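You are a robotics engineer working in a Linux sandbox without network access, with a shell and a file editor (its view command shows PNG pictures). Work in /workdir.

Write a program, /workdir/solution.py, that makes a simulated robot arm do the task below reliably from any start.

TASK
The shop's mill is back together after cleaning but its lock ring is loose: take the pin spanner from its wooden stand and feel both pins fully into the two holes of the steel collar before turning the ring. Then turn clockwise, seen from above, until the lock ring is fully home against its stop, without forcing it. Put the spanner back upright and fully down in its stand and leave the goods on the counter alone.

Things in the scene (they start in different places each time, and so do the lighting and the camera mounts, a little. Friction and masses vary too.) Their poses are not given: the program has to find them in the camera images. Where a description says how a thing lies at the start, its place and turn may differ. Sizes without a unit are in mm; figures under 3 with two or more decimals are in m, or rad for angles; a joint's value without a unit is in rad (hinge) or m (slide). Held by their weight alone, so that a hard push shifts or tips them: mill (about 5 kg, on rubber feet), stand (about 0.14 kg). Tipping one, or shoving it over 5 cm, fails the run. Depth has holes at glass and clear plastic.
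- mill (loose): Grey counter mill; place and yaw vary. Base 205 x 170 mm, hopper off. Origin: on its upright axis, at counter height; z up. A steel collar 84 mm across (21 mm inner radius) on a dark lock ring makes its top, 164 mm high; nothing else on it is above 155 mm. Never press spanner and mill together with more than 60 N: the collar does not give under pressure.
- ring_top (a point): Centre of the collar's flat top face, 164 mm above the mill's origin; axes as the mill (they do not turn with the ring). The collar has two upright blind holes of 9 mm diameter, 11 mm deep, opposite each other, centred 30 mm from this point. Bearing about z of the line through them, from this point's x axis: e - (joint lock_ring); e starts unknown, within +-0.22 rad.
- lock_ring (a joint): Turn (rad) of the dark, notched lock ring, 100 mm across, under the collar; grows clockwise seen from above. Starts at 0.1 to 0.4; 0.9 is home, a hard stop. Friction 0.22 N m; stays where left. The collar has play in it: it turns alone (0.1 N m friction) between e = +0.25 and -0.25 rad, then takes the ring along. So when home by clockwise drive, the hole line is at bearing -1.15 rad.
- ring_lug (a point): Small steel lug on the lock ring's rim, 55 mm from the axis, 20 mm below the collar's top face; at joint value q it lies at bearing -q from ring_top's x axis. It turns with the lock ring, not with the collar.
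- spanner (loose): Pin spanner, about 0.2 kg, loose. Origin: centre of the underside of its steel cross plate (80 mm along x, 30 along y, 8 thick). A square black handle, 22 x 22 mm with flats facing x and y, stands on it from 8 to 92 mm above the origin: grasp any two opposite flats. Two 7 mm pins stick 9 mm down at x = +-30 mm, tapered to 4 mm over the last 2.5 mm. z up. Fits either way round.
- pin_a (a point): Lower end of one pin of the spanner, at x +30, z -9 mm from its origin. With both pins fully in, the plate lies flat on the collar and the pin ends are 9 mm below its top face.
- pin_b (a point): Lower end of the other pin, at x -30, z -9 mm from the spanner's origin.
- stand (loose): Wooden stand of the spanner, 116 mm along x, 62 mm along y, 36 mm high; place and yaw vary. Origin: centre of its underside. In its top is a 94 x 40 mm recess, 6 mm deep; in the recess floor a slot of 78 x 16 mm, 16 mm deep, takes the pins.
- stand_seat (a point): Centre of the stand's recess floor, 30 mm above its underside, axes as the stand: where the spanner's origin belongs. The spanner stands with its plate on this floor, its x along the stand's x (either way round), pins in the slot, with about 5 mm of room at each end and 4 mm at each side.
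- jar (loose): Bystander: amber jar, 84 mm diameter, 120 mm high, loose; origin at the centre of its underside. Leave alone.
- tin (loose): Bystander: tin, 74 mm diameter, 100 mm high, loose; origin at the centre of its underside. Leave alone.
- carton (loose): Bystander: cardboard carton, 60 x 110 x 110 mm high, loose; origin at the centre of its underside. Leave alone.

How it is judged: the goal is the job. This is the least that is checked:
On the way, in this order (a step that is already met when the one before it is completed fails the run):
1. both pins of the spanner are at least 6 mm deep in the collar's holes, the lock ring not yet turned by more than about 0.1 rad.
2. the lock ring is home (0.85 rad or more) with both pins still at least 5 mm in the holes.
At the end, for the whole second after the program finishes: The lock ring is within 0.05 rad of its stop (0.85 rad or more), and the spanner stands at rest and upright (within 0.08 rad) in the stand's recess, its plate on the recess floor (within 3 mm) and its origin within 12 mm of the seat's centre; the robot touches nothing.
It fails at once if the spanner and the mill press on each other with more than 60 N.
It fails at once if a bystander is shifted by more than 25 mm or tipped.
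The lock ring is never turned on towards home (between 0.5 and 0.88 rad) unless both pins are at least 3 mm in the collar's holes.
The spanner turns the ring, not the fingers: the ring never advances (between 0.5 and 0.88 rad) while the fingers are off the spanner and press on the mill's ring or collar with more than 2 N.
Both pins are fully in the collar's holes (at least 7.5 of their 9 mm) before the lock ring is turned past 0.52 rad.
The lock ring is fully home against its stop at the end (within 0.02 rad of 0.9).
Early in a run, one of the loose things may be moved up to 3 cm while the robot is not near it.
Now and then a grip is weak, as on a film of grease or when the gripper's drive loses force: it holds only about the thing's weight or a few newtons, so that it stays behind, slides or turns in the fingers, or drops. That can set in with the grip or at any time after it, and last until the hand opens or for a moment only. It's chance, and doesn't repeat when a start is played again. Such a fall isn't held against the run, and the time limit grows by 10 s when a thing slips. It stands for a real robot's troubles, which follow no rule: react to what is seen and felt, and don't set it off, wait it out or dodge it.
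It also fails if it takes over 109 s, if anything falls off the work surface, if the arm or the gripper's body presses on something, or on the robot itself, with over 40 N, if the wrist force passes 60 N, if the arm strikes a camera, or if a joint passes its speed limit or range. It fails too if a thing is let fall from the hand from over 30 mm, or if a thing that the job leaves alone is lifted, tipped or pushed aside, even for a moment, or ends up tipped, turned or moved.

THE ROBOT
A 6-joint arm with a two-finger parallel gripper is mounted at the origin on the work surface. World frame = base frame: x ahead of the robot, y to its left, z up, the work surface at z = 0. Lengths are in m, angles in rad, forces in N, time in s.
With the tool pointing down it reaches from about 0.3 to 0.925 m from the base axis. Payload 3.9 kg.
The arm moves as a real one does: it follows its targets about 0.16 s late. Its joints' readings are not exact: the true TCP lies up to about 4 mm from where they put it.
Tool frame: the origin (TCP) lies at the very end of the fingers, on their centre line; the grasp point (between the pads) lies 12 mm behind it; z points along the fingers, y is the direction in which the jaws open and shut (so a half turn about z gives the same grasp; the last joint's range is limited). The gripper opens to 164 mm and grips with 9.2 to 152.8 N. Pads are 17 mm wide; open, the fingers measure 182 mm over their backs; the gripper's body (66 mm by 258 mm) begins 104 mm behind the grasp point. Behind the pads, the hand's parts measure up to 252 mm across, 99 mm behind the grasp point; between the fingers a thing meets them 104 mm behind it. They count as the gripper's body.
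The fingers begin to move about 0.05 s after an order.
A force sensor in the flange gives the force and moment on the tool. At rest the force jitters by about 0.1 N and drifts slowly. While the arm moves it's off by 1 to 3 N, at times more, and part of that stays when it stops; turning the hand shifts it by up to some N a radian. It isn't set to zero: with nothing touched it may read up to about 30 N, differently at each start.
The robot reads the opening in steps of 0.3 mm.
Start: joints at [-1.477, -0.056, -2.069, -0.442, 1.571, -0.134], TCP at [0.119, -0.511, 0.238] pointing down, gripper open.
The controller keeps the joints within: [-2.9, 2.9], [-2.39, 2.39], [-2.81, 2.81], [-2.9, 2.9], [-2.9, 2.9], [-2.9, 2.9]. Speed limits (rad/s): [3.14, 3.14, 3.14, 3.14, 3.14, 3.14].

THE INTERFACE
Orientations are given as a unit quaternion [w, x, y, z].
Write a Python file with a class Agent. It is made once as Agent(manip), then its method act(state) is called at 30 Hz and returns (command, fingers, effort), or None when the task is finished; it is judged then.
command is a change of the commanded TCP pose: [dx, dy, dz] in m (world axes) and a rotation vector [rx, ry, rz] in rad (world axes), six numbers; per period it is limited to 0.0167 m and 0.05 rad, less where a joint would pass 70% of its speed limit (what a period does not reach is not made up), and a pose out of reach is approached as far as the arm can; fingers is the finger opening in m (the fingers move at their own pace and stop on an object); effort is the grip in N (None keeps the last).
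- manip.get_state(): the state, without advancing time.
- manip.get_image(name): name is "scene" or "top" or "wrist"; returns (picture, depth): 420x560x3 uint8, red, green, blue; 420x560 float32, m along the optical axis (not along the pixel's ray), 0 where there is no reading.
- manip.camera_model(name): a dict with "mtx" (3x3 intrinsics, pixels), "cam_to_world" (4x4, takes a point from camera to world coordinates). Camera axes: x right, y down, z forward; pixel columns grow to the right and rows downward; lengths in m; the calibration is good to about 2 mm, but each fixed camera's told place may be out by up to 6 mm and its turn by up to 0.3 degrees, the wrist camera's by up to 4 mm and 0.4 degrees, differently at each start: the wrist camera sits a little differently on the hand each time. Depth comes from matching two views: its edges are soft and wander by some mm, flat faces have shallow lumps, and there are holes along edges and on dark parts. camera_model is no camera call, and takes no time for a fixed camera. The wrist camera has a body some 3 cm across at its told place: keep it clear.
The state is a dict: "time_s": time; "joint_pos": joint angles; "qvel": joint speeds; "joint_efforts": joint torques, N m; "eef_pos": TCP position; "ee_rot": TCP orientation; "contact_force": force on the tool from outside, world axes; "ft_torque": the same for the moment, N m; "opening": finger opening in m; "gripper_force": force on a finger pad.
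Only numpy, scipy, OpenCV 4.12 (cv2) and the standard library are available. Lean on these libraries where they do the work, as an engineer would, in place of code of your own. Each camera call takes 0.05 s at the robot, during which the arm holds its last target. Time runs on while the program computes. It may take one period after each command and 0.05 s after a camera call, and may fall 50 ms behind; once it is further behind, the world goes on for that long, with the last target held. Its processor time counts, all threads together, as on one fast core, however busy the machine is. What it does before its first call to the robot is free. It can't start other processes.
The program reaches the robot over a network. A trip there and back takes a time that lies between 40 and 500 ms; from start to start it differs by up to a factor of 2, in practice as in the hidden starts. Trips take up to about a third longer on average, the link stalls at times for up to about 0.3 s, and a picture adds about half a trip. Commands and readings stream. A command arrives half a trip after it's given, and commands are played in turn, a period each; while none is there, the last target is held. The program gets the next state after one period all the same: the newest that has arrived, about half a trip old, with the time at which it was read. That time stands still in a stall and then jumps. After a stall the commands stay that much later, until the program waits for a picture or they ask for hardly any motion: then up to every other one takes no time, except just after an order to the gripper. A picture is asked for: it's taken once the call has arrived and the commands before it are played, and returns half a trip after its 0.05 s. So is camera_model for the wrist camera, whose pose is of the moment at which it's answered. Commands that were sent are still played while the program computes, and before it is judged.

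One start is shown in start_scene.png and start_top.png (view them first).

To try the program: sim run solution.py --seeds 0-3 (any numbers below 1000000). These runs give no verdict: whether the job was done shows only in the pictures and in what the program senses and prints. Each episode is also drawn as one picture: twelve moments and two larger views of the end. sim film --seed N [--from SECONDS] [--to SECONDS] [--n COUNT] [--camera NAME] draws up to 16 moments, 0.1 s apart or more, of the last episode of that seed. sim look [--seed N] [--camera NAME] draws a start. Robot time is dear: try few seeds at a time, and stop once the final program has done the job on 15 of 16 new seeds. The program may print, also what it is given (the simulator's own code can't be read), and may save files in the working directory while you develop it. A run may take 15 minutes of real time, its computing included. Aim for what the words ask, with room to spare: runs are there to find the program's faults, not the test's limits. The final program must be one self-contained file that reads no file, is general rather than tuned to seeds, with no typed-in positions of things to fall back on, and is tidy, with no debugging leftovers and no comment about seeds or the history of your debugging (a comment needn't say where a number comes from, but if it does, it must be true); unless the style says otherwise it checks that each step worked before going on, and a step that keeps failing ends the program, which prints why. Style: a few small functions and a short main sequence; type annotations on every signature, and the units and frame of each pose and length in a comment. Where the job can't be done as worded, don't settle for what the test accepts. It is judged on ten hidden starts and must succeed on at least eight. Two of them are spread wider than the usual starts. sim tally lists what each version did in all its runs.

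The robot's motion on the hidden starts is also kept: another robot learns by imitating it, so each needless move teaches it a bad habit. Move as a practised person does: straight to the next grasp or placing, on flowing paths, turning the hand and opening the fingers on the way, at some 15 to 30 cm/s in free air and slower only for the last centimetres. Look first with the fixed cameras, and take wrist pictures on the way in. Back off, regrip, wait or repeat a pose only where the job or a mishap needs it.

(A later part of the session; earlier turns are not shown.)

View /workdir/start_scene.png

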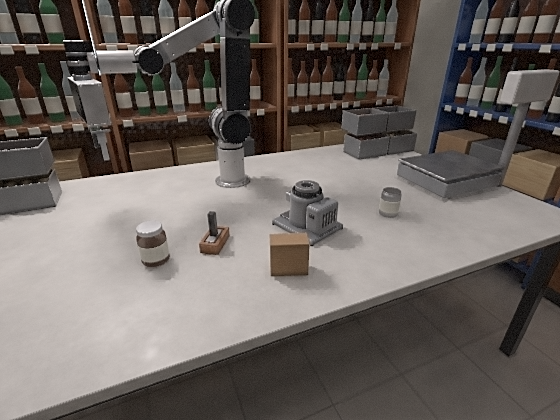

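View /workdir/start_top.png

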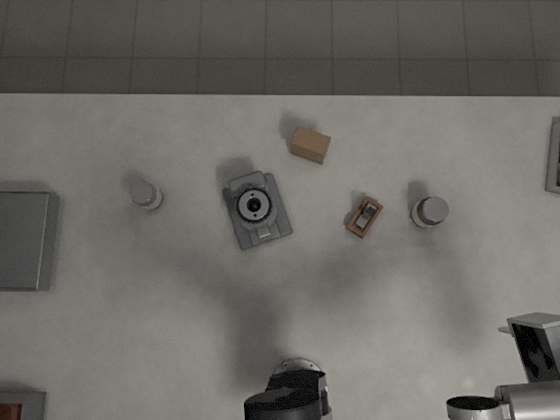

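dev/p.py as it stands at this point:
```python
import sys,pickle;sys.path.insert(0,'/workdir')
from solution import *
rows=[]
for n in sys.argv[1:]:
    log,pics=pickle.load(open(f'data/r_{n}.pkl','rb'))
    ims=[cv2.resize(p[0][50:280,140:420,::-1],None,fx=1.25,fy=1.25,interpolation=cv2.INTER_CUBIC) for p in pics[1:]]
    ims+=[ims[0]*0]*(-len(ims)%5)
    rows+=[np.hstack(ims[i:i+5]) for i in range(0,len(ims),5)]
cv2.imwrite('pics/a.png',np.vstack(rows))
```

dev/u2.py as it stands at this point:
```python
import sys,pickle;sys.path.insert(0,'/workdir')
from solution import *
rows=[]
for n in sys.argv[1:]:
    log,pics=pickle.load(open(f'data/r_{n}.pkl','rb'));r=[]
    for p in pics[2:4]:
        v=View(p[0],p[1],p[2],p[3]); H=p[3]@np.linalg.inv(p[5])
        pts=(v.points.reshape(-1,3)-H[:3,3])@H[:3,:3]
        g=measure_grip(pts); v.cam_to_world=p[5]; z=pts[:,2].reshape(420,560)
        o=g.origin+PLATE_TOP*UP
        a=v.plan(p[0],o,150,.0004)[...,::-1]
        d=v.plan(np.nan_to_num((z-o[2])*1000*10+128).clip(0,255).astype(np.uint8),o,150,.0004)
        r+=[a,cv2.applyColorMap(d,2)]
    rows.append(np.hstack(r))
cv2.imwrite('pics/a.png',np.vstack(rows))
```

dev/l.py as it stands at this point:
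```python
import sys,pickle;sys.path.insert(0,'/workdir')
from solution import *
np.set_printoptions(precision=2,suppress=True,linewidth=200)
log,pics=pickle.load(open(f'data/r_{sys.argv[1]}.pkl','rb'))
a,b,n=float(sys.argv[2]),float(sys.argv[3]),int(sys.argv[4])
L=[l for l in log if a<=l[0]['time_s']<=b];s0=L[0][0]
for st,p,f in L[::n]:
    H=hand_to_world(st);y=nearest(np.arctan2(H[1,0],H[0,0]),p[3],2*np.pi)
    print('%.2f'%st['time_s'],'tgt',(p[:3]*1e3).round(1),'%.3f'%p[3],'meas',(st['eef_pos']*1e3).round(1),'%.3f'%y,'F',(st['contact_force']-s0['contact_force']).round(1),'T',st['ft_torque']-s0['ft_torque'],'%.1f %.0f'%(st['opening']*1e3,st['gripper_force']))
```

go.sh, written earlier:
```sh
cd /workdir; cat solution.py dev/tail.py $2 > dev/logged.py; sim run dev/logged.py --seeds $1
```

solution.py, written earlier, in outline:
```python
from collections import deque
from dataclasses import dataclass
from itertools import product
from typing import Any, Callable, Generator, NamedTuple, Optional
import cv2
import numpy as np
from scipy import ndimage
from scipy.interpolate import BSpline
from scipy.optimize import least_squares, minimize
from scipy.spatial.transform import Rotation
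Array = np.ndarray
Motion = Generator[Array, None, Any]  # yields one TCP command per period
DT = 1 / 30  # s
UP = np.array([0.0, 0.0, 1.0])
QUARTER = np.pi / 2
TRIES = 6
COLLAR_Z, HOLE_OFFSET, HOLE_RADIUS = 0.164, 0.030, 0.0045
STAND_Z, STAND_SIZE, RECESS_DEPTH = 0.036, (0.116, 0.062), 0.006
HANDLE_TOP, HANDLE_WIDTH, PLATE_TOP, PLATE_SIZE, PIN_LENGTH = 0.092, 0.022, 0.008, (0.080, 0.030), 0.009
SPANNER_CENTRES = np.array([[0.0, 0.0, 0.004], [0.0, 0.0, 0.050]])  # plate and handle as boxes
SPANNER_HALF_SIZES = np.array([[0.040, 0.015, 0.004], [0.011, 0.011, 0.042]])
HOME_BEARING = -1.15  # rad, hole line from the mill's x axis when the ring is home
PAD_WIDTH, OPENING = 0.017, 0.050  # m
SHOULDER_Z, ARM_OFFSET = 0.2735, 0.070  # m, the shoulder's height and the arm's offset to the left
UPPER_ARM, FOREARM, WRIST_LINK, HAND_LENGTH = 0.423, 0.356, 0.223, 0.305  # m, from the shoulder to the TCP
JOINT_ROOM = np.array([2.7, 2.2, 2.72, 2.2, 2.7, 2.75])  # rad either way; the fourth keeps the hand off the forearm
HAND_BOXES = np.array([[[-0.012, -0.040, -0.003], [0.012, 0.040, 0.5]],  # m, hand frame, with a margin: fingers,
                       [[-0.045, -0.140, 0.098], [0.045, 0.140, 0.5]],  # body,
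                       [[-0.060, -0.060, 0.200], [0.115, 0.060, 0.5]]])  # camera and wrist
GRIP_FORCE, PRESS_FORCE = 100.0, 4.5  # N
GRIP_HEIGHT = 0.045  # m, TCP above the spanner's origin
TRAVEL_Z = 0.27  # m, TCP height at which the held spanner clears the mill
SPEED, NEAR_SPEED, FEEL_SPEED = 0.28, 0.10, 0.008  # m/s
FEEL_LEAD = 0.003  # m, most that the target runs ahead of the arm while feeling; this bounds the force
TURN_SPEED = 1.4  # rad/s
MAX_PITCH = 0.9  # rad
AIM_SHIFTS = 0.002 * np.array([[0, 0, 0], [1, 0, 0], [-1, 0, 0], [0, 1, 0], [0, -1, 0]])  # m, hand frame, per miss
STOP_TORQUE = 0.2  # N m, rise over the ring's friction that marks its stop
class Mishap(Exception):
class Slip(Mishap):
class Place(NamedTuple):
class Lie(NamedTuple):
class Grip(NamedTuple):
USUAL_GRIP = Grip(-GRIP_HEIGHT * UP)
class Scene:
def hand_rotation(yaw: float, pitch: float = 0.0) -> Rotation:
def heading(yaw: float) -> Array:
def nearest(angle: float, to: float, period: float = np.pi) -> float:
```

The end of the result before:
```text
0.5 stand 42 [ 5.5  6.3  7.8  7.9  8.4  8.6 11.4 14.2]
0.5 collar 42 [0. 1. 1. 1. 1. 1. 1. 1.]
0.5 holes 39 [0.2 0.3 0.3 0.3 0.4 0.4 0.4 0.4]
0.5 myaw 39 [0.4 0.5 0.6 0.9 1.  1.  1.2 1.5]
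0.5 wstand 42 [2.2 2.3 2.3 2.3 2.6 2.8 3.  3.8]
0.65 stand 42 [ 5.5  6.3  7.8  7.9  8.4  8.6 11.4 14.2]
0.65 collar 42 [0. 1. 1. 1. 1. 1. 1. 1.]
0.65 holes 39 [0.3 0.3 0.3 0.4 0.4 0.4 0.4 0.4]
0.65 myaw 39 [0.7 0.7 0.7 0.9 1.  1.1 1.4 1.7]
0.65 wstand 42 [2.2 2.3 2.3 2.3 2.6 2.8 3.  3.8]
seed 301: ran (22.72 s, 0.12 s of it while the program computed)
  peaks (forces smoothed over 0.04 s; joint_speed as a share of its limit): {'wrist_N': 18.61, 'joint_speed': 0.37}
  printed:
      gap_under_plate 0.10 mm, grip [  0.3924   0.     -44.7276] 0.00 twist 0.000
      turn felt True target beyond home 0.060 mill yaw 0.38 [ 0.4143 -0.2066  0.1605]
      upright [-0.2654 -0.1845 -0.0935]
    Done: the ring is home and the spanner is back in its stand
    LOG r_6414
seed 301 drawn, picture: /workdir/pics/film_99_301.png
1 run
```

```bash
cd /workdir && cat > dev/skew.py <<'E'

_fu2 = find_upright_spanner
def find_upright_spanner(v, p):
    r = _fu2(v, p)
    if r and _cur[0].robot.state['time_s'] < 8: r = Place(r.point, r.yaw + (0.12 if r.point[1] > 0 else -0.12))
    return r
E
bash dev/go.sh 301,307 dev/skew.py
```

```text
seed 301: ran (24.3 s, 0.24 s of it while the program computed)
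  peaks (forces smoothed over 0.04 s; joint_speed as a share of its limit): {'wrist_N': 12.48, 'joint_speed': 0.34}
  printed:
      gap_under_plate 0.30 mm, grip [ -0.3001   0.     -44.6675] 0.00 twist -0.076
    Taking a fresh hold on the spanner
      gap_under_plate 0.21 mm, grip [  0.3461   0.     -44.45  ] 0.00 twist 0.000
      turn felt True target beyond home 0.065 mill yaw 0.38 [ 0.4142 -0.2066  0.1605]
      upright [-0.1359  1.0661 -0.1245]
    Done: the ring is home and the spanner is back in its stand
    LOG r_230b
seed 307: ran (24.04 s, 0.35 s of it while the program computed)
  peaks (forces smoothed over 0.04 s; joint_speed as a share of its limit): {'wrist_N': 13.73, 'joint_speed': 0.45}
  printed:
      gap_under_plate -0.10 mm, grip [ -1.543    0.     -44.3969] 0.00 twist 0.059
      turn felt True target beyond home 0.085 mill yaw 0.36 [0.5345 0.1581 0.1606]
      upright [ 0.036   0.1468 -0.1975]
    Done: the ring is home and the spanner is back in its stand
    LOG r_5b85
seed 301 drawn, picture: /workdir/pics/film_101_301.png
seed 307 drawn, picture: /workdir/pics/film_101_307.png
2 run
```

```bash
cd /workdir && awk 'length>120' solution.py; python3 -m pyflakes solution.py 2>/dev/null; sim run solution.py --seeds 400-407
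```

```text
seed 400: ran (25.54 s, 0.18 s of it while the program computed)
  peaks (forces smoothed over 0.04 s; joint_speed as a share of its limit): {'wrist_N': 13.45, 'joint_speed': 0.28}
  printed:
    Done: the ring is home and the spanner is back in its stand
seed 401: ran (26.2 s, 0.05 s of it while the program computed)
  peaks (forces smoothed over 0.04 s; joint_speed as a share of its limit): {'wrist_N': 8.81, 'joint_speed': 0.39}
  printed:
    Taking a fresh hold on the spanner
    Done: the ring is home and the spanner is back in its stand
seed 402: ran (25.21 s, 0.3 s of it while the program computed)
  peaks (forces smoothed over 0.04 s; joint_speed as a share of its limit): {'wrist_N': 16.17, 'joint_speed': 0.34}
  printed:
    Done: the ring is home and the spanner is back in its stand
seed 403: ran (26.54 s, 0.12 s of it while the program computed)
  peaks (forces smoothed over 0.04 s; joint_speed as a share of its limit): {'wrist_N': 14.65, 'joint_speed': 0.28}
  printed:
    Done: the ring is home and the spanner is back in its stand
seed 404: ran (31.87 s, 0.39 s of it while the program computed)
  peaks (forces smoothed over 0.04 s; joint_speed as a share of its limit): {'wrist_N': 15.34, 'joint_speed': 0.37}
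  printed:
    At 10.9 s: the pins are not fully in the holes
    At 14.5 s: the pins are not fully in the holes
    Done: the ring is home and the spanner is back in its stand
seed 405: ran (23.67 s, 0.15 s of it while the program computed)
  peaks (forces smoothed over 0.04 s; joint_speed as a share of its limit): {'wrist_N': 14.59, 'joint_speed': 0.31}
  printed:
    Done: the ring is home and the spanner is back in its stand
seed 406: ran (24.12 s, 0.32 s of it while the program computed)
  peaks (forces smoothed over 0.04 s; joint_speed as a share of its limit): {'wrist_N': 18.2, 'joint_speed': 0.52}
  printed:
    Done: the ring is home and the spanner is back in its stand
seed 407: ran (25.08 s, 0.36 s of it while the program computed)
  peaks (forces smoothed over 0.04 s; joint_speed as a share of its limit): {'wrist_N': 13.88, 'joint_speed': 0.6}
  printed:
    Done: the ring is home and the spanner is back in its stand
seed 400 drawn, picture: /workdir/pics/film_109_400.png
seed 401 drawn, picture: /workdir/pics/film_109_401.png
seed 402 drawn, picture: /workdir/pics/film_109_402.png
seed 403 drawn, picture: /workdir/pics/film_109_403.png
seed 404 drawn, picture: /workdir/pics/film_109_404.png
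seed 405 drawn, picture: /workdir/pics/film_109_405.png
seed 406 drawn, picture: /workdir/pics/film_109_406.png
seed 407 drawn, picture: /workdir/pics/film_109_407.png
8 run
```

```bash
cd /workdir && bash dev/go.sh 404 | tee /tmp/o; id=$(grep -o 'r_[0-9a-f]*' /tmp/o | sed s/r_//); python3 dev/p.py $id; python3 dev/u2.py $id; cp pics/a.png pics/b.png; python3 dev/p.py $id
```

View /workdir/pics/a.png

View /workdir/pics/b.png

```text
seed 404: ran (25.19 s, 0.29 s of it while the program computed)
  peaks (forces smoothed over 0.04 s; joint_speed as a share of its limit): {'wrist_N': 19.55, 'joint_speed': 0.37}
  printed:
      gap_under_plate -0.05 mm, grip [ -1.798    0.     -44.0224] 0.00 twist 0.000
      turn felt True target beyond home 0.062 mill yaw 0.05 [0.5334 0.1952 0.1614]
      upright [ 0.805  -0.0795  0.2546]
    Done: the ring is home and the spanner is back in its stand
    LOG r_0b10
seed 404 drawn, picture: /workdir/pics/film_110_404.png
1 run
```

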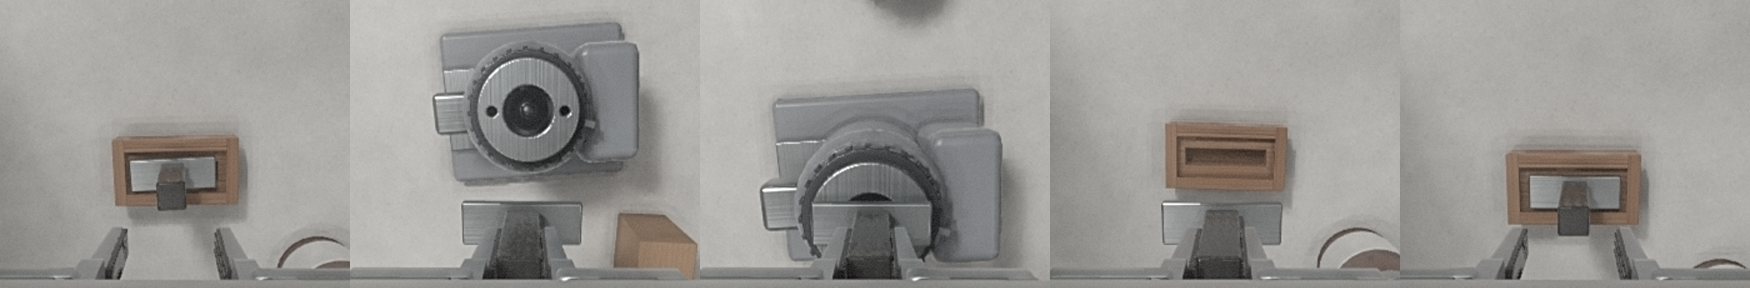

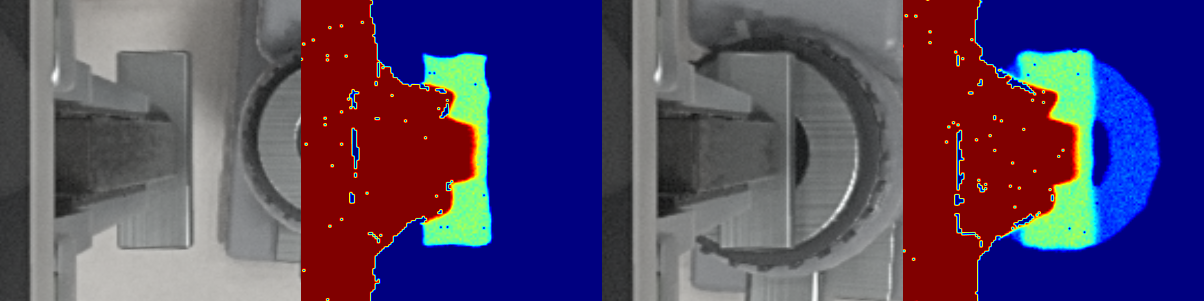

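View /workdir/pics/film_109_404.png

```bash
cd /workdir && python3 dev/l.py 0b10 7.5 12 3; cat > dev/u8.py <<'E'
import sys,pickle,glob;sys.path.insert(0,'/workdir')
from solution import *
np.set_printoptions(precision=1,suppress=True)
for fn in sorted(glob.glob('data/r_*')):
    log,pics=pickle.load(open(fn,'rb'));out=[]
    for p in pics[2:5]:
        if abs(p[2][0,0]-339)>2 or p[4]['opening']>.03: continue
        v=View(*p[:4]);H=p[3]@np.linalg.inv(p[5]);pts=(v.points.reshape(-1,3)-H[:3,3])@H[:3,:3]
        try: g=measure_grip(pts)
        except Mishap: continue
        q=pts-g.origin-PLATE_TOP*UP;q=q[(np.abs(q)<[.03,.05,.003]).all(1)]
        k=np.abs(q[:,0]-.005)<.006
        out.append('x%+.1f edge%+.1f y%+.1f |'%(g.origin[0]*1e3,1e3*(np.percentile(q[abs(q[:,1])<.03,0],99)-.015),500*(np.percentile(q[k,1],99)+np.percentile(q[k,1],1))))
    print(fn[-8:-4],*out)
E
python3 dev/u8.py
```

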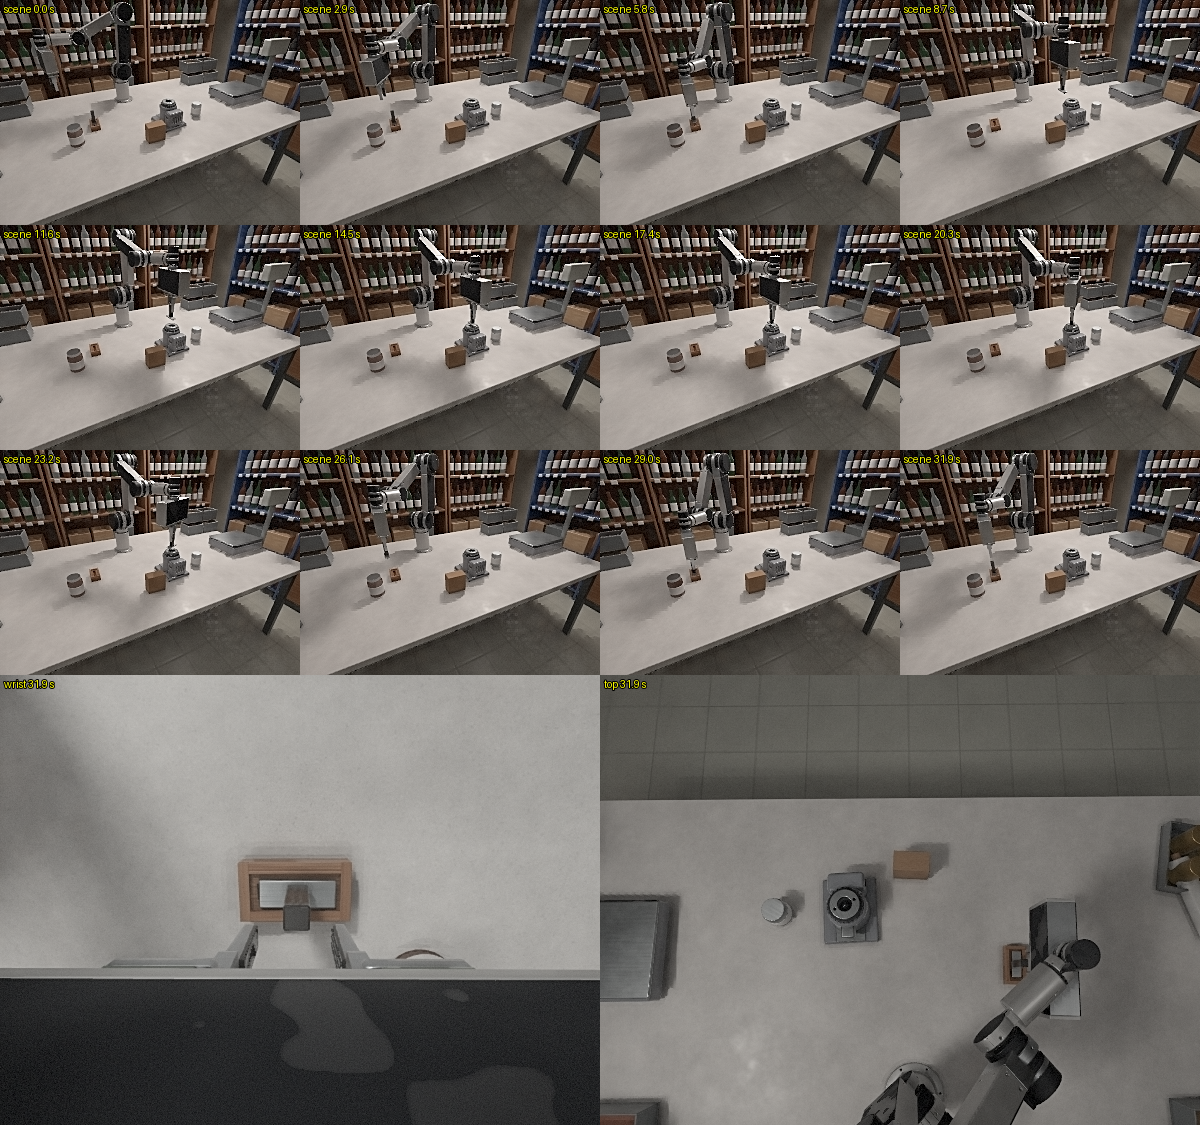

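```text
7.51 tgt [494.9  37.4 283.3] 1.556 meas [462.2 -48.3 282.2] 1.559 F [0. 0. 0.] T [0. 0. 0.] 21.6 100
7.61 tgt [502.9  58.7 283.3] 1.555 meas [472.  -22.2 282.3] 1.558 F [-1.1  0.  -0.2] T [-0.01  0.    0.01] 21.6 100
7.70 tgt [509.8  77.1 283.3] 1.555 meas [480.9   1.6 282.3] 1.558 F [-0.7  0.7 -1.2] T [ 0.04 -0.02  0.01] 21.6 100
7.81 tgt [515.6  92.7 283.3] 1.554 meas [490.9  28.2 282.3] 1.557 F [-0.5  0.6  1.2] T [ 0.06 -0.03  0.01] 21.6 100
7.91 tgt [520.3 105.3 283.3] 1.554 meas [499.   50.4 282.3] 1.557 F [ 0.9 -0.8 -0.6] T [ 0.09 -0.03  0.02] 21.6 100
8.00 tgt [523.9 115.  283.3] 1.554 meas [505.7  68.3 282.2] 1.556 F [-0.5 -0.5 -1. ] T [ 0.09 -0.03  0.01] 21.6 100
8.11 tgt [526.5 121.7 283.3] 1.553 meas [512.3  86.3 282.2] 1.556 F [-0.2  1.5 -0.7] T [ 0.07 -0.03  0.  ] 21.6 100
8.21 tgt [527.8 125.3 283.3] 1.553 meas [517.7 100.  282.4] 1.555 F [ 0.6 -0.2 -0.2] T [ 0.09 -0.04 -0.01] 21.6 100
8.31 tgt [527.9 125.6 283.3] 1.553 meas [522.  110.6 282.7] 1.554 F [1.7 2.1 0.3] T [ 0.21 -0.08  0.01] 21.6 100
8.41 tgt [527.9 125.6 283.3] 1.553 meas [524.5 116.9 282.8] 1.554 F [ 0.5 -0.9  0.4] T [ 0.01 -0.01 -0.  ] 21.6 100
8.51 tgt [527.9 125.6 283.3] 1.553 meas [526.4 121.8 282.9] 1.554 F [ 0.8 -0.  -0.8] T [ 0.07 -0.02  0.02] 21.6 100
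8.92 tgt [528.2 128.9 281. ] 1.554 meas [528.  125.5 283.1] 1.553 F [ 0.  -0.7 -0.2] T [0. 0. 0.] 21.6 100
9.02 tgt [528.8 137.3 275.7] 1.555 meas [528.  125.5 283.1] 1.553 F [ 0.3 -0.7 -0.3] T [ 0.01  0.   -0.  ] 21.6 100
9.11 tgt [529.9 150.7 267. ] 1.556 meas [528.1 125.9 283. ] 1.553 F [-0.7 -1.7  0.2] T [-0.09  0.03 -0.02] 21.6 100
9.22 tgt [531.1 166.4 255.7] 1.558 meas [529.2 129.2 282.1] 1.553 F [ 0.3 -2.   1.1] T [-0.14 -0.01  0.  ] 21.6 100
9.32 tgt [532.  178.9 245. ] 1.560 meas [529.8 136.7 277.4] 1.554 F [ 0.4 -1.2  0.8] T [-0.13  0.02 -0.  ] 21.6 100
9.42 tgt [532.7 188.1 235.3] 1.561 meas [530.5 148.7 269. ] 1.556 F [ 0.6 -2.1  2. ] T [-0.1   0.01  0.  ] 21.6 100
9.52 tgt [533.2 193.8 226.9] 1.561 meas [531.3 163.  258.4] 1.558 F [ 1.   1.2 -0. ] T [0.03 0.01 0.01] 21.6 100
9.62 tgt [533.4 196.3 220.3] 1.562 meas [532.1 175.8 247.8] 1.560 F [1.3 0.1 0.3] T [0.08 0.01 0.01] 21.6 100
9.71 tgt [533.4 196.7 216.6] 1.562 meas [532.6 184.8 238.9] 1.561 F [ 1.  -0.  -0.8] T [0.08 0.01 0.01] 21.6 100
9.82 tgt [533.4 196.7 215.9] 1.562 meas [533.1 191.9 229.8] 1.561 F [-0.1  0.8  0.9] T [ 0.08 -0.01  0.01] 21.6 100
9.92 tgt [533.4 196.7 215.1] 1.562 meas [533.3 195.3 222.8] 1.562 F [-0.2  0.6 -0.3] T [0.06 0.   0.  ] 21.6 100
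10.02 tgt [533.4 196.7 214.3] 1.562 meas [533.3 196.6 218.4] 1.562 F [0.4 0.8 0.2] T [ 0.01 -0.    0.  ] 21.6 100
10.11 tgt [533.4 196.7 213.5] 1.562 meas [533.5 196.9 216.7] 1.562 F [ 0.8  0.5 -0. ] T [-0.01  0.   -0.  ] 21.6 100
10.22 tgt [533.4 196.7 212.7] 1.562 meas [533.6 197.  215.7] 1.561 F [ 0.8 -0.1  0.3] T [0.   0.01 0.02] 21.6 100
10.32 tgt [533.4 196.7 211.9] 1.562 meas [533.6 197.  214.8] 1.562 F [ 0.5 -0.1  0.2] T [-0.    0.    0.02] 21.6 100
10.42 tgt [533.4 196.7 211.1] 1.562 meas [533.6 197.  213.9] 1.562 F [ 0.9 -0.7  0.7] T [-0.09  0.04  0.03] 21.6 100
10.52 tgt [533.4 196.7 210.3] 1.562 meas [533.6 196.8 213.1] 1.562 F [ 0.1 -1.   1.6] T [-0.35  0.16  0.04] 21.6 100
10.61 tgt [533.4 196.7 209.5] 1.562 meas [533.6 196.6 212.4] 1.562 F [-0.8 -1.8  2.2] T [-0.68  0.36  0.02] 21.6 100
10.72 tgt [533.4 196.7 208.7] 1.562 meas [533.5 196.4 211.3] 1.561 F [-0.6 -3.6  0.8] T [-1.06  0.46  0.04] 21.6 100
10.81 tgt [533.4 196.5 207.9] 1.562 meas [533.3 196.4 210.4] 1.562 F [-0.3 -3.7  1. ] T [-1.15  0.48  0.07] 21.6 100
10.92 tgt [533.4 196.4 207.1] 1.562 meas [533.4 196.4 209.5] 1.562 F [-1.2 -4.3  1.1] T [-1.31  0.61  0.06] 21.6 100
11.02 tgt [533.3 196.2 206.3] 1.562 meas [533.4 196.4 208.8] 1.561 F [-1.  -4.4  1.6] T [-1.39  0.68  0.06] 21.6 100
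11.12 tgt [533.3 196.1 205.7] 1.562 meas [533.4 196.4 208. ] 1.562 F [-1.3 -4.3  1.7] T [-1.46  0.73  0.06] 21.6 100
11.21 tgt [533.2 195.9 205.4] 1.562 meas [533.4 196.4 207.3] 1.562 F [-1.5 -4.9  0.8] T [-1.52  0.72  0.07] 21.6 100
11.32 tgt [533.2 195.7 205.1] 1.562 meas [533.3 196.4 206.5] 1.562 F [-1.5 -5.2  1.3] T [-1.49  0.68  0.07] 21.6 100
11.42 tgt [533.2 195.5 204.9] 1.562 meas [533.2 196.4 205.9] 1.562 F [-0.4 -4.6  0.6] T [-1.48  0.6   0.08] 21.6 100
11.52 tgt [533.2 195.3 204.6] 1.562 meas [533.3 196.3 205.6] 1.562 F [-1.2 -4.8  2.4] T [-1.52  0.85  0.09] 21.6 100
11.61 tgt [533.1 195.1 204.3] 1.562 meas [533.3 196.3 205.5] 1.562 F [-2.4 -4.6  4.5] T [-1.48  1.15  0.07] 21.6 100
11.72 tgt [533.1 195.  205. ] 1.562 meas [533.4 196.3 205.5] 1.562 F [-3.  -4.5  6.1] T [-1.43  1.47  0.07] 21.6 100
01a0
05ec x-1.5 edge-1.0 y+0.5 | x-1.7 edge+0.0 y+0.2 | x-1.5 edge-0.8 y-0.0 |
098c x-1.6 edge-0.4 y-0.2 | x-1.8 edge+0.2 y-0.4 |
0b10 x-1.6 edge-0.8 y-0.4 | x-1.8 edge+0.2 y-0.2 | x-1.8 edge-0.4 y-0.7 |
10b8
230b x-0.0 edge-0.4 y+0.2 | x-0.3 edge+0.8 y+0.1 | x+0.3 edge-0.5 y+1.1 |
27ed x-1.6 edge-1.2 y+0.4 | x-1.7 edge-0.3 y+0.8 | x-1.6 edge-0.7 y+0.5 |
2d40 x+0.1 edge-1.3 y+0.2 | x-0.1 edge-0.1 y-0.3 |
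2e0a
2f6b x-1.4 edge-0.7 y+0.5 | x-1.3 edge-0.1 y+0.5 | x-1.5 edge-0.6 y+0.1 |
3805 x-1.5 edge-1.0 y+0.5 | x-1.7 edge+0.0 y+0.2 | x-1.5 edge-0.8 y-0.0 |
3b40 x-0.4 edge-0.5 y-0.1 | x-0.2 edge+0.5 y-0.2 |
4266
4530 x-0.8 edge-0.6 y+0.2 | x-0.7 edge-0.5 y-0.2 | x-0.7 edge-0.3 y+0.1 |
4aae x-1.3 edge-0.3 y+0.5 | x-1.1 edge+0.6 y+1.6 | x-1.1 edge-0.8 y+0.7 |
503c
5436 x-0.0 edge+0.1 y+0.9 | x-0.3 edge+0.4 y+0.7 |
5956 x-0.8 edge-1.4 y-0.4 | x-1.0 edge-0.2 y+0.5 | x-0.4 edge-1.6 y-0.4 |
5b85 x-1.5 edge+1.3 y+0.0 | x-1.5 edge+1.2 y+0.4 | x-1.3 edge+1.0 y+0.4 |
5be0
5e50 x+0.2 edge-1.1 y+0.3 |
6414 x+0.5 edge-1.4 y+0.6 | x+0.4 edge-0.7 y+0.3 | x+0.1 edge-0.9 y+0.2 |
681f x-1.7 edge-0.8 y+0.1 | x-1.7 edge-0.1 y+0.1 | x-1.7 edge-0.6 y+0.2 |
719a
74af x-1.2 edge-0.7 y+0.7 | x-1.4 edge-0.0 y+0.6 | x-1.1 edge-1.2 y-0.2 |
7b9d
887a x-1.4 edge+0.0 y-0.1 | x-1.8 edge-0.2 y-0.2 | x-0.0 edge-0.3 y-0.1 |
9198
983a x-1.5 edge-0.7 y+0.5 | x-2.0 edge+0.2 y+0.7 | x-0.1 edge+0.5 y+0.1 |
9c8c x-1.2 edge-0.6 y+0.0 | x-1.9 edge+0.5 y-0.0 | x-1.3 edge-0.8 y-0.2 |
a38a x-0.8 edge-1.3 y+0.1 | x-1.1 edge-0.4 y+0.7 |
a992 x-1.5 edge+0.1 y+0.7 | x-1.4 edge+0.0 y+0.4 |
ad7b x+0.7 edge+1.1 y+0.3 | x+0.5 edge+1.9 y+0.4 | x+0.5 edge+0.9 y+0.6 |
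ada0 x-0.9 edge-0.9 y+0.1 | x-1.0 edge-0.3 y-0.5 | x-1.1 edge-0.8 y+0.4 |
bf5c
c00f x-1.0 edge-1.1 y+0.9 | x-1.0 edge-0.5 y+1.4 |
ca54 x-0.1 edge-0.8 y-0.1 | x-0.1 edge-0.9 y+0.1 |
cb1a x-0.0 edge-0.7 y+0.0 | x-0.3 edge-0.1 y-0.6 | x-0.1 edge-0.6 y-0.8 |
d1a2 x-0.6 edge+0.1 y-0.2 | x-0.5 edge+0.4 y-0.7 | x-0.5 edge+0.0 y-0.3 |
e26c x-3.0 edge-0.5 y+0.2 | x-2.6 edge-0.2 y+0.4 |
e347 x-0.8 edge-0.8 y+0.2 | x-0.9 edge-0.1 y+0.2 | x-0.8 edge-0.3 y+0.2 |
e8c8 x-1.2 edge-0.8 y+0.3 | x-1.1 edge-0.4 y+0.5 |
ee2d x-0.5 edge-1.0 y-0.3 | x-0.3 edge-0.4 y-0.0 | x-0.3 edge-0.9 y-0.3 |
f85c x-1.1 edge-0.7 y+0.3 | x-1.3 edge+0.1 y+0.7 | x-1.1 edge-0.4 y-0.0 |
fb92 x-1.5 edge-1.0 y+0.5 | x-1.7 edge+0.0 y+0.2 | x-1.5 edge-0.8 y-0.0 |
feb1
```

```bash
cd /workdir && cat > dev/u9.py <<'E'
import sys,pickle,glob,os;sys.path.insert(0,'/workdir')
from solution import *
np.set_printoptions(precision=1,suppress=True,sign='+')
for fn in sorted(glob.glob('data/r_*'),key=os.path.getmtime):
    log,pics=pickle.load(open(fn,'rb'))
    held=[p for p in pics if abs(p[2][0,0]-339)<2 and p[4]['opening']<.03]
    k=[i for i,p in enumerate(held) if .19<p[4]['eef_pos'][2]<.212]
    if not k or k[0]==0: continue
    a,b=held[k[0]-1],held[k[0]]
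    if a[4]['eef_pos'][2]<.26: continue
    R=hand_to_world(b[4])[:3,:3]
    L=[l for l in log if a[4]['time_s']<l[0]['time_s']<=b[4]['time_s']]
    free=[l for l in L if l[0]['eef_pos'][2]>b[4]['eef_pos'][2]+.009][-4:]
    F=(np.mean([l[0]['contact_force'] for l in L[-4:]],0)-np.mean([l[0]['contact_force'] for l in free],0))@R
    give=(L[-1][1][:3]-free[0][1][:3])@R;dm=(b[4]['eef_pos']-free[-1][0]['eef_pos'])@R
    va=View(*a[:4]);H=a[3]@np.linalg.inv(a[5]);g=measure_grip((va.points.reshape(-1,3)-H[:3,3])@H[:3,:3])
    c=find_holes(va,find_collar(va,va.near(b[4]['eef_pos'],.11)))
    print(fn[-8:-4],'pos',b[4]['eef_pos'][:2]*1e3,'yaw %.1f'%L[-1][1][3],'F',F[:2],'give',give[:2]*1e3,'moved',dm[:2]*1e3,'gx %.1f'%(g.origin[0]*1e3),'cam',a[5][:3,3]*1e3,'holes',((c.point-H[:3,3])@H[:3,:3])*1e3, 'qv %.3f'%abs(a[4]['qvel']).max())
E
python3 dev/u9.py
```

```text
2f6b pos [+463.1 +187.6] yaw 0.9 F [-4.4 +2. ] give [-0.1 +0.1] moved [+0.6 -0.5] gx -1.4 cam [ +87.1   -6.3 +232.5] holes [ +57.2   +1.2 -120.1] qv 0.002
681f pos [+525.2 -101.7] yaw -1.4 F [-4.5 -4.2] give [-0.1 -0. ] moved [+0.3 +0.8] gx -1.7 cam [ +87.3  -10.  +232.5] holes [ +67.2  +23.2 -116.3] qv 0.001
ada0 pos [+429.6 -139.5] yaw -1.9 F [+0.1 -1.6] give [-0. -0.] moved [+0.2 +0.7] gx -0.9 cam [ +84.2   -6.9 +232.5] holes [ +43.9  +19.6 -123.3] qv 0.004
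27ed pos [+541.3 +222.3] yaw 0.6 F [-0.3 +0.3] give [-0. +0.] moved [+0.6 -0.2] gx -1.6 cam [ +84.1   -7.2 +232.5] holes [ +59.1  -15.4 -122.6] qv 0.002
d1a2 pos [+355.6 -222. ] yaw -2.3 F [-0.3 -1.3] give [-0.2 +0.2] moved [-0.1 +0.8] gx -0.6 cam [ +81.9   -6.6 +232.5] holes [ +54.3  -27.2 -117.3] qv 0.002
9c8c pos [+505.1 +184.3] yaw 0.9 F [-1.1 +0.4] give [-0. +0.] moved [+0.5 -0.4] gx -1.2 cam [ +85.5   -6.3 +232.5] holes [ +61.7  -18.1 -114.8] qv 0.005
ee2d pos [+404.5  -72.7] yaw 1.1 F [-0.5 +1.1] give [-0. +0.] moved [+0.2 -0.9] gx -0.5 cam [ +85.6   -8.  +232.5] holes [ +34.6  +10.6 -117.5] qv 0.004
5956 pos [+458.4 +215.1] yaw 1.5 F [-2.6 +3.4] give [-0. +0.] moved [+0.2 -0.5] gx -0.8 cam [ +85.1   -8.4 +232.6] holes [ +54.1  -12.8 -120.1] qv 0.004
5436 pos [+471.8 +118.7] yaw 0.8 F [-4.1 -0.8] give [-1.2 -1.2] moved [-0.4 -0.9] gx -0.0 cam [ +87.2  -10.  +232.5] holes [ +37.9  -14.7 -122.1] qv 0.010
098c pos [+418.9 -238.7] yaw -1.9 F [-1.6 -0.8] give [-0. -0.] moved [+0.2 +0.7] gx -1.6 cam [ +84.3   -5.7 +232.5] holes [ +36.6   +8.9 -118.7] qv 0.001
2d40 pos [+484.4 -125.3] yaw -1.5 F [-2.8 -1.8] give [-0. -0.] moved [+0.2 +0.6] gx 0.1 cam [ +86.2   -6.7 +232.6] holes [ +55.3  +20.7 -112.3] qv 0.001
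503c pos [+434.9 +128.2] yaw 1.1 F [-3.6 +3.5] give [-0. +0.] moved [+0.2 -0.3] gx -0.5 cam [ +87.7   -5.8 +232.5] holes [ +68.9  +13.8 -113.3] qv 0.005
9198 pos [+459.4 -286.9] yaw -2.2 F [+0.4 -0.8] give [-0. +0.] moved [+0.1 +0.2] gx -0.1 cam [ +84.6   -5.  +232.5] holes [ +75.9   +4.2 -113.8] qv 0.001
10b8 pos [+571.1 -282.4] yaw -2.0 F [-1.5 -2.7] give [-0. -0.] moved [+0.  +0.4] gx -0.7 cam [ +84.1   -7.8 +232.5] holes [ +45.1  -14.4 -117.4] qv 0.002
bf5c pos [+435.5 +129.7] yaw 1.1 F [-1.4 +3.2] give [-0. +0.] moved [+0.3 -0.3] gx -1.5 cam [ +87.7   -5.8 +232.5] holes [ +69.6  +14.4 -113.3] qv 0.006
01a0 pos [+459.  -288.5] yaw -2.2 F [-3.  -0.1] give [-0.2 +0.3] moved [-0.  +0.8] gx -1.5 cam [ +84.6   -5.  +232.5] holes [ +75.2   +4.2 -114.7] qv 0.001
887a pos [+556.5 +186.4] yaw 0.9 F [-1.2 +1.5] give [-0. +0.] moved [+0.4 -0.2] gx -1.4 cam [ +82.4   -7.7 +232.5] holes [ +34.4  -17.8 -123.1] qv 0.009
a38a pos [+466.6 +153.8] yaw 1.0 F [-0.9 +0.2] give [-0. +0.] moved [+0.4 -0.5] gx -0.8 cam [ +84.7  -10.9 +232.6] holes [ +66.3   -6.4 -112. ] qv 0.002
4266 pos [+406.3 -122.2] yaw -2.2 F [-0.3 -1.5] give [+0. -0.] moved [-0.1 +0.9] gx -1.1 cam [ +86.9   -7.7 +232.5] holes [ +57.3   +2.3 -115.9] qv 0.002
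e26c pos [+580.   -69.3] yaw 0.8 F [-2.2 +2.9] give [-0. +0.] moved [+0.2 -0.1] gx -3.0 cam [ +85.5   -9.4 +232.5] holes [ +60.1   -5.4 -115.3] qv 0.003
2e0a pos [+527.9 -188.8] yaw -1.5 F [-0.6 -1.5] give [-0. -0.] moved [+0.5 +0.6] gx -0.2 cam [ +84.8   -7.2 +232.5] holes [ +63.    -2.5 -121.8] qv 0.002
c00f pos [+466.7 +153.9] yaw 1.0 F [-1.3 +0.4] give [-0. +0.] moved [+0.5 -0.5] gx -1.0 cam [ +84.7  -10.9 +232.6] holes [ +66.3   -6.4 -112. ] qv 0.003
3b40 pos [+488.  -119.9] yaw -2.5 F [+1.  -1.6] give [+0. -0.] moved [-0.3 +0.6] gx -0.4 cam [ +87.2   -6.6 +232.5] holes [ +28.7  -22.9 -109.2] qv 0.002
a992 pos [+515.8 +112.2] yaw 1.1 F [-1.1 +1.4] give [-0. +0.] moved [+0.4 -0.5] gx -1.5 cam [ +85.9   -6.8 +232.5] holes [ +35.8  -14.7 -119.3] qv 0.001
ca54 pos [+589.7 -107.2] yaw -1.5 F [-0.1 -1.1] give [-0. -0.] moved [+0.3 +0.5] gx -0.1 cam [ +85.9   -6.7 +232.5] holes [ +54.3  +17.2 -118.9] qv 0.003
4aae pos [+488.5  +39.9] yaw 1.3 F [-4.1 +4.1] give [-1.  +0.9] moved [-0.5 +0.4] gx -1.3 cam [ +86.2  -10.  +232.5] holes [ +41.8  -19.2 -106.6] qv 0.005
74af pos [+548.3 +272.7] yaw 1.6 F [-5.5 +0.6] give [-1.8 +0. ] moved [-1.1 -0.3] gx -1.2 cam [ +87.5   -8.3 +232.5] holes [ +56.1  -22.5 -111.3] qv 0.001
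cb1a pos [+441.8 -153.9] yaw -1.8 F [-4.3 -2. ] give [-1.4 -0.3] moved [-0.7 +0.1] gx -0.1 cam [ +81.5  -10.4 +232.5] holes [ +47.7   -1.8 -114.6] qv 0.008
3805 pos [+463.7 +290.4] yaw 1.1 F [-3.4 +1.6] give [-0.3 +0. ] moved [+0.5 -0.2] gx -1.5 cam [ +87.9   -7.9 +232.5] holes [ +29.7  +17.  -120.9] qv 0.001
05ec pos [+463.7 +290.4] yaw 1.1 F [-3.4 +1.6] give [-0.3 +0. ] moved [+0.5 -0.2] gx -1.5 cam [ +87.9   -7.9 +232.5] holes [ +29.7  +17.  -120.9] qv 0.001
e8c8 pos [+463.5 +290.1] yaw 1.1 F [-2.7 +2.2] give [-0. +0.] moved [+0.4 -0.2] gx -1.2 cam [ +87.9   -7.9 +232.5] holes [ +29.7  +16.8 -120.8] qv 0.002
fb92 pos [+463.7 +290.4] yaw 1.1 F [-3.4 +1.6] give [-0.3 +0. ] moved [+0.5 -0.2] gx -1.5 cam [ +87.9   -7.9 +232.5] holes [ +29.7  +17.  -120.9] qv 0.001
4530 pos [+483.5 -313.8] yaw -2.0 F [-5.1 +0.5] give [-0.5 +0.8] moved [-0.1 +1. ] gx -0.8 cam [ +83.5   -3.3 +232.5] holes [ +48.7  -12.5 -122.7] qv 0.003
e347 pos [+463.4 +289.8] yaw 1.1 F [-3.2 +2.3] give [-0. +0.] moved [+0.4 -0.2] gx -0.8 cam [ +87.9   -7.9 +232.5] holes [ +29.5  +17.4 -120.8] qv 0.002
983a pos [+463.7 +290.5] yaw 1.1 F [-2.1 +0.7] give [-0. +0.] moved [+0.5 -0.1] gx -1.5 cam [ +87.9   -7.9 +232.5] holes [ +29.8  +16.9 -120.9] qv 0.002
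f85c pos [+535.  +159.1] yaw 1.7 F [-3.  +4.1] give [-1.2 +0.3] moved [-0.7 -0.3] gx -1.1 cam [ +82.4   -3.1 +232.5] holes [ +16.5  +18.7 -115. ] qv 0.005
6414 pos [+414.7 -206.6] yaw -1.6 F [-3.3 -3.7] give [-0.8 -0.1] moved [-0.1 +0.1] gx 0.5 cam [ +86.1   -8.2 +232.5] holes [ +45.5  -20.9 -118.4] qv 0.008
230b pos [+414.6 -207.1] yaw -1.5 F [-3.7 -3.2] give [-0.7 -0. ] moved [-0.1 +0.2] gx -0.0 cam [ +86.1   -8.2 +232.5] holes [ +45.5  -21.  -118.4] qv 0.007
5b85 pos [+534.9 +159.5] yaw 1.6 F [-3.8 +4.4] give [-1.1 +0.2] moved [-0.6 -0.1] gx -1.5 cam [ +82.4   -3.1 +232.5] holes [ +16.3  +18.7 -115.1] qv 0.004
0b10 pos [+533.6 +196.2] yaw 1.6 F [-4.5 +3.6] give [-1.7 +0.3] moved [-0.9 -0. ] gx -1.6 cam [ +82.9   -3.6 +232.5] holes [ +69.9   -4.2 -121.6] qv 0.003
```

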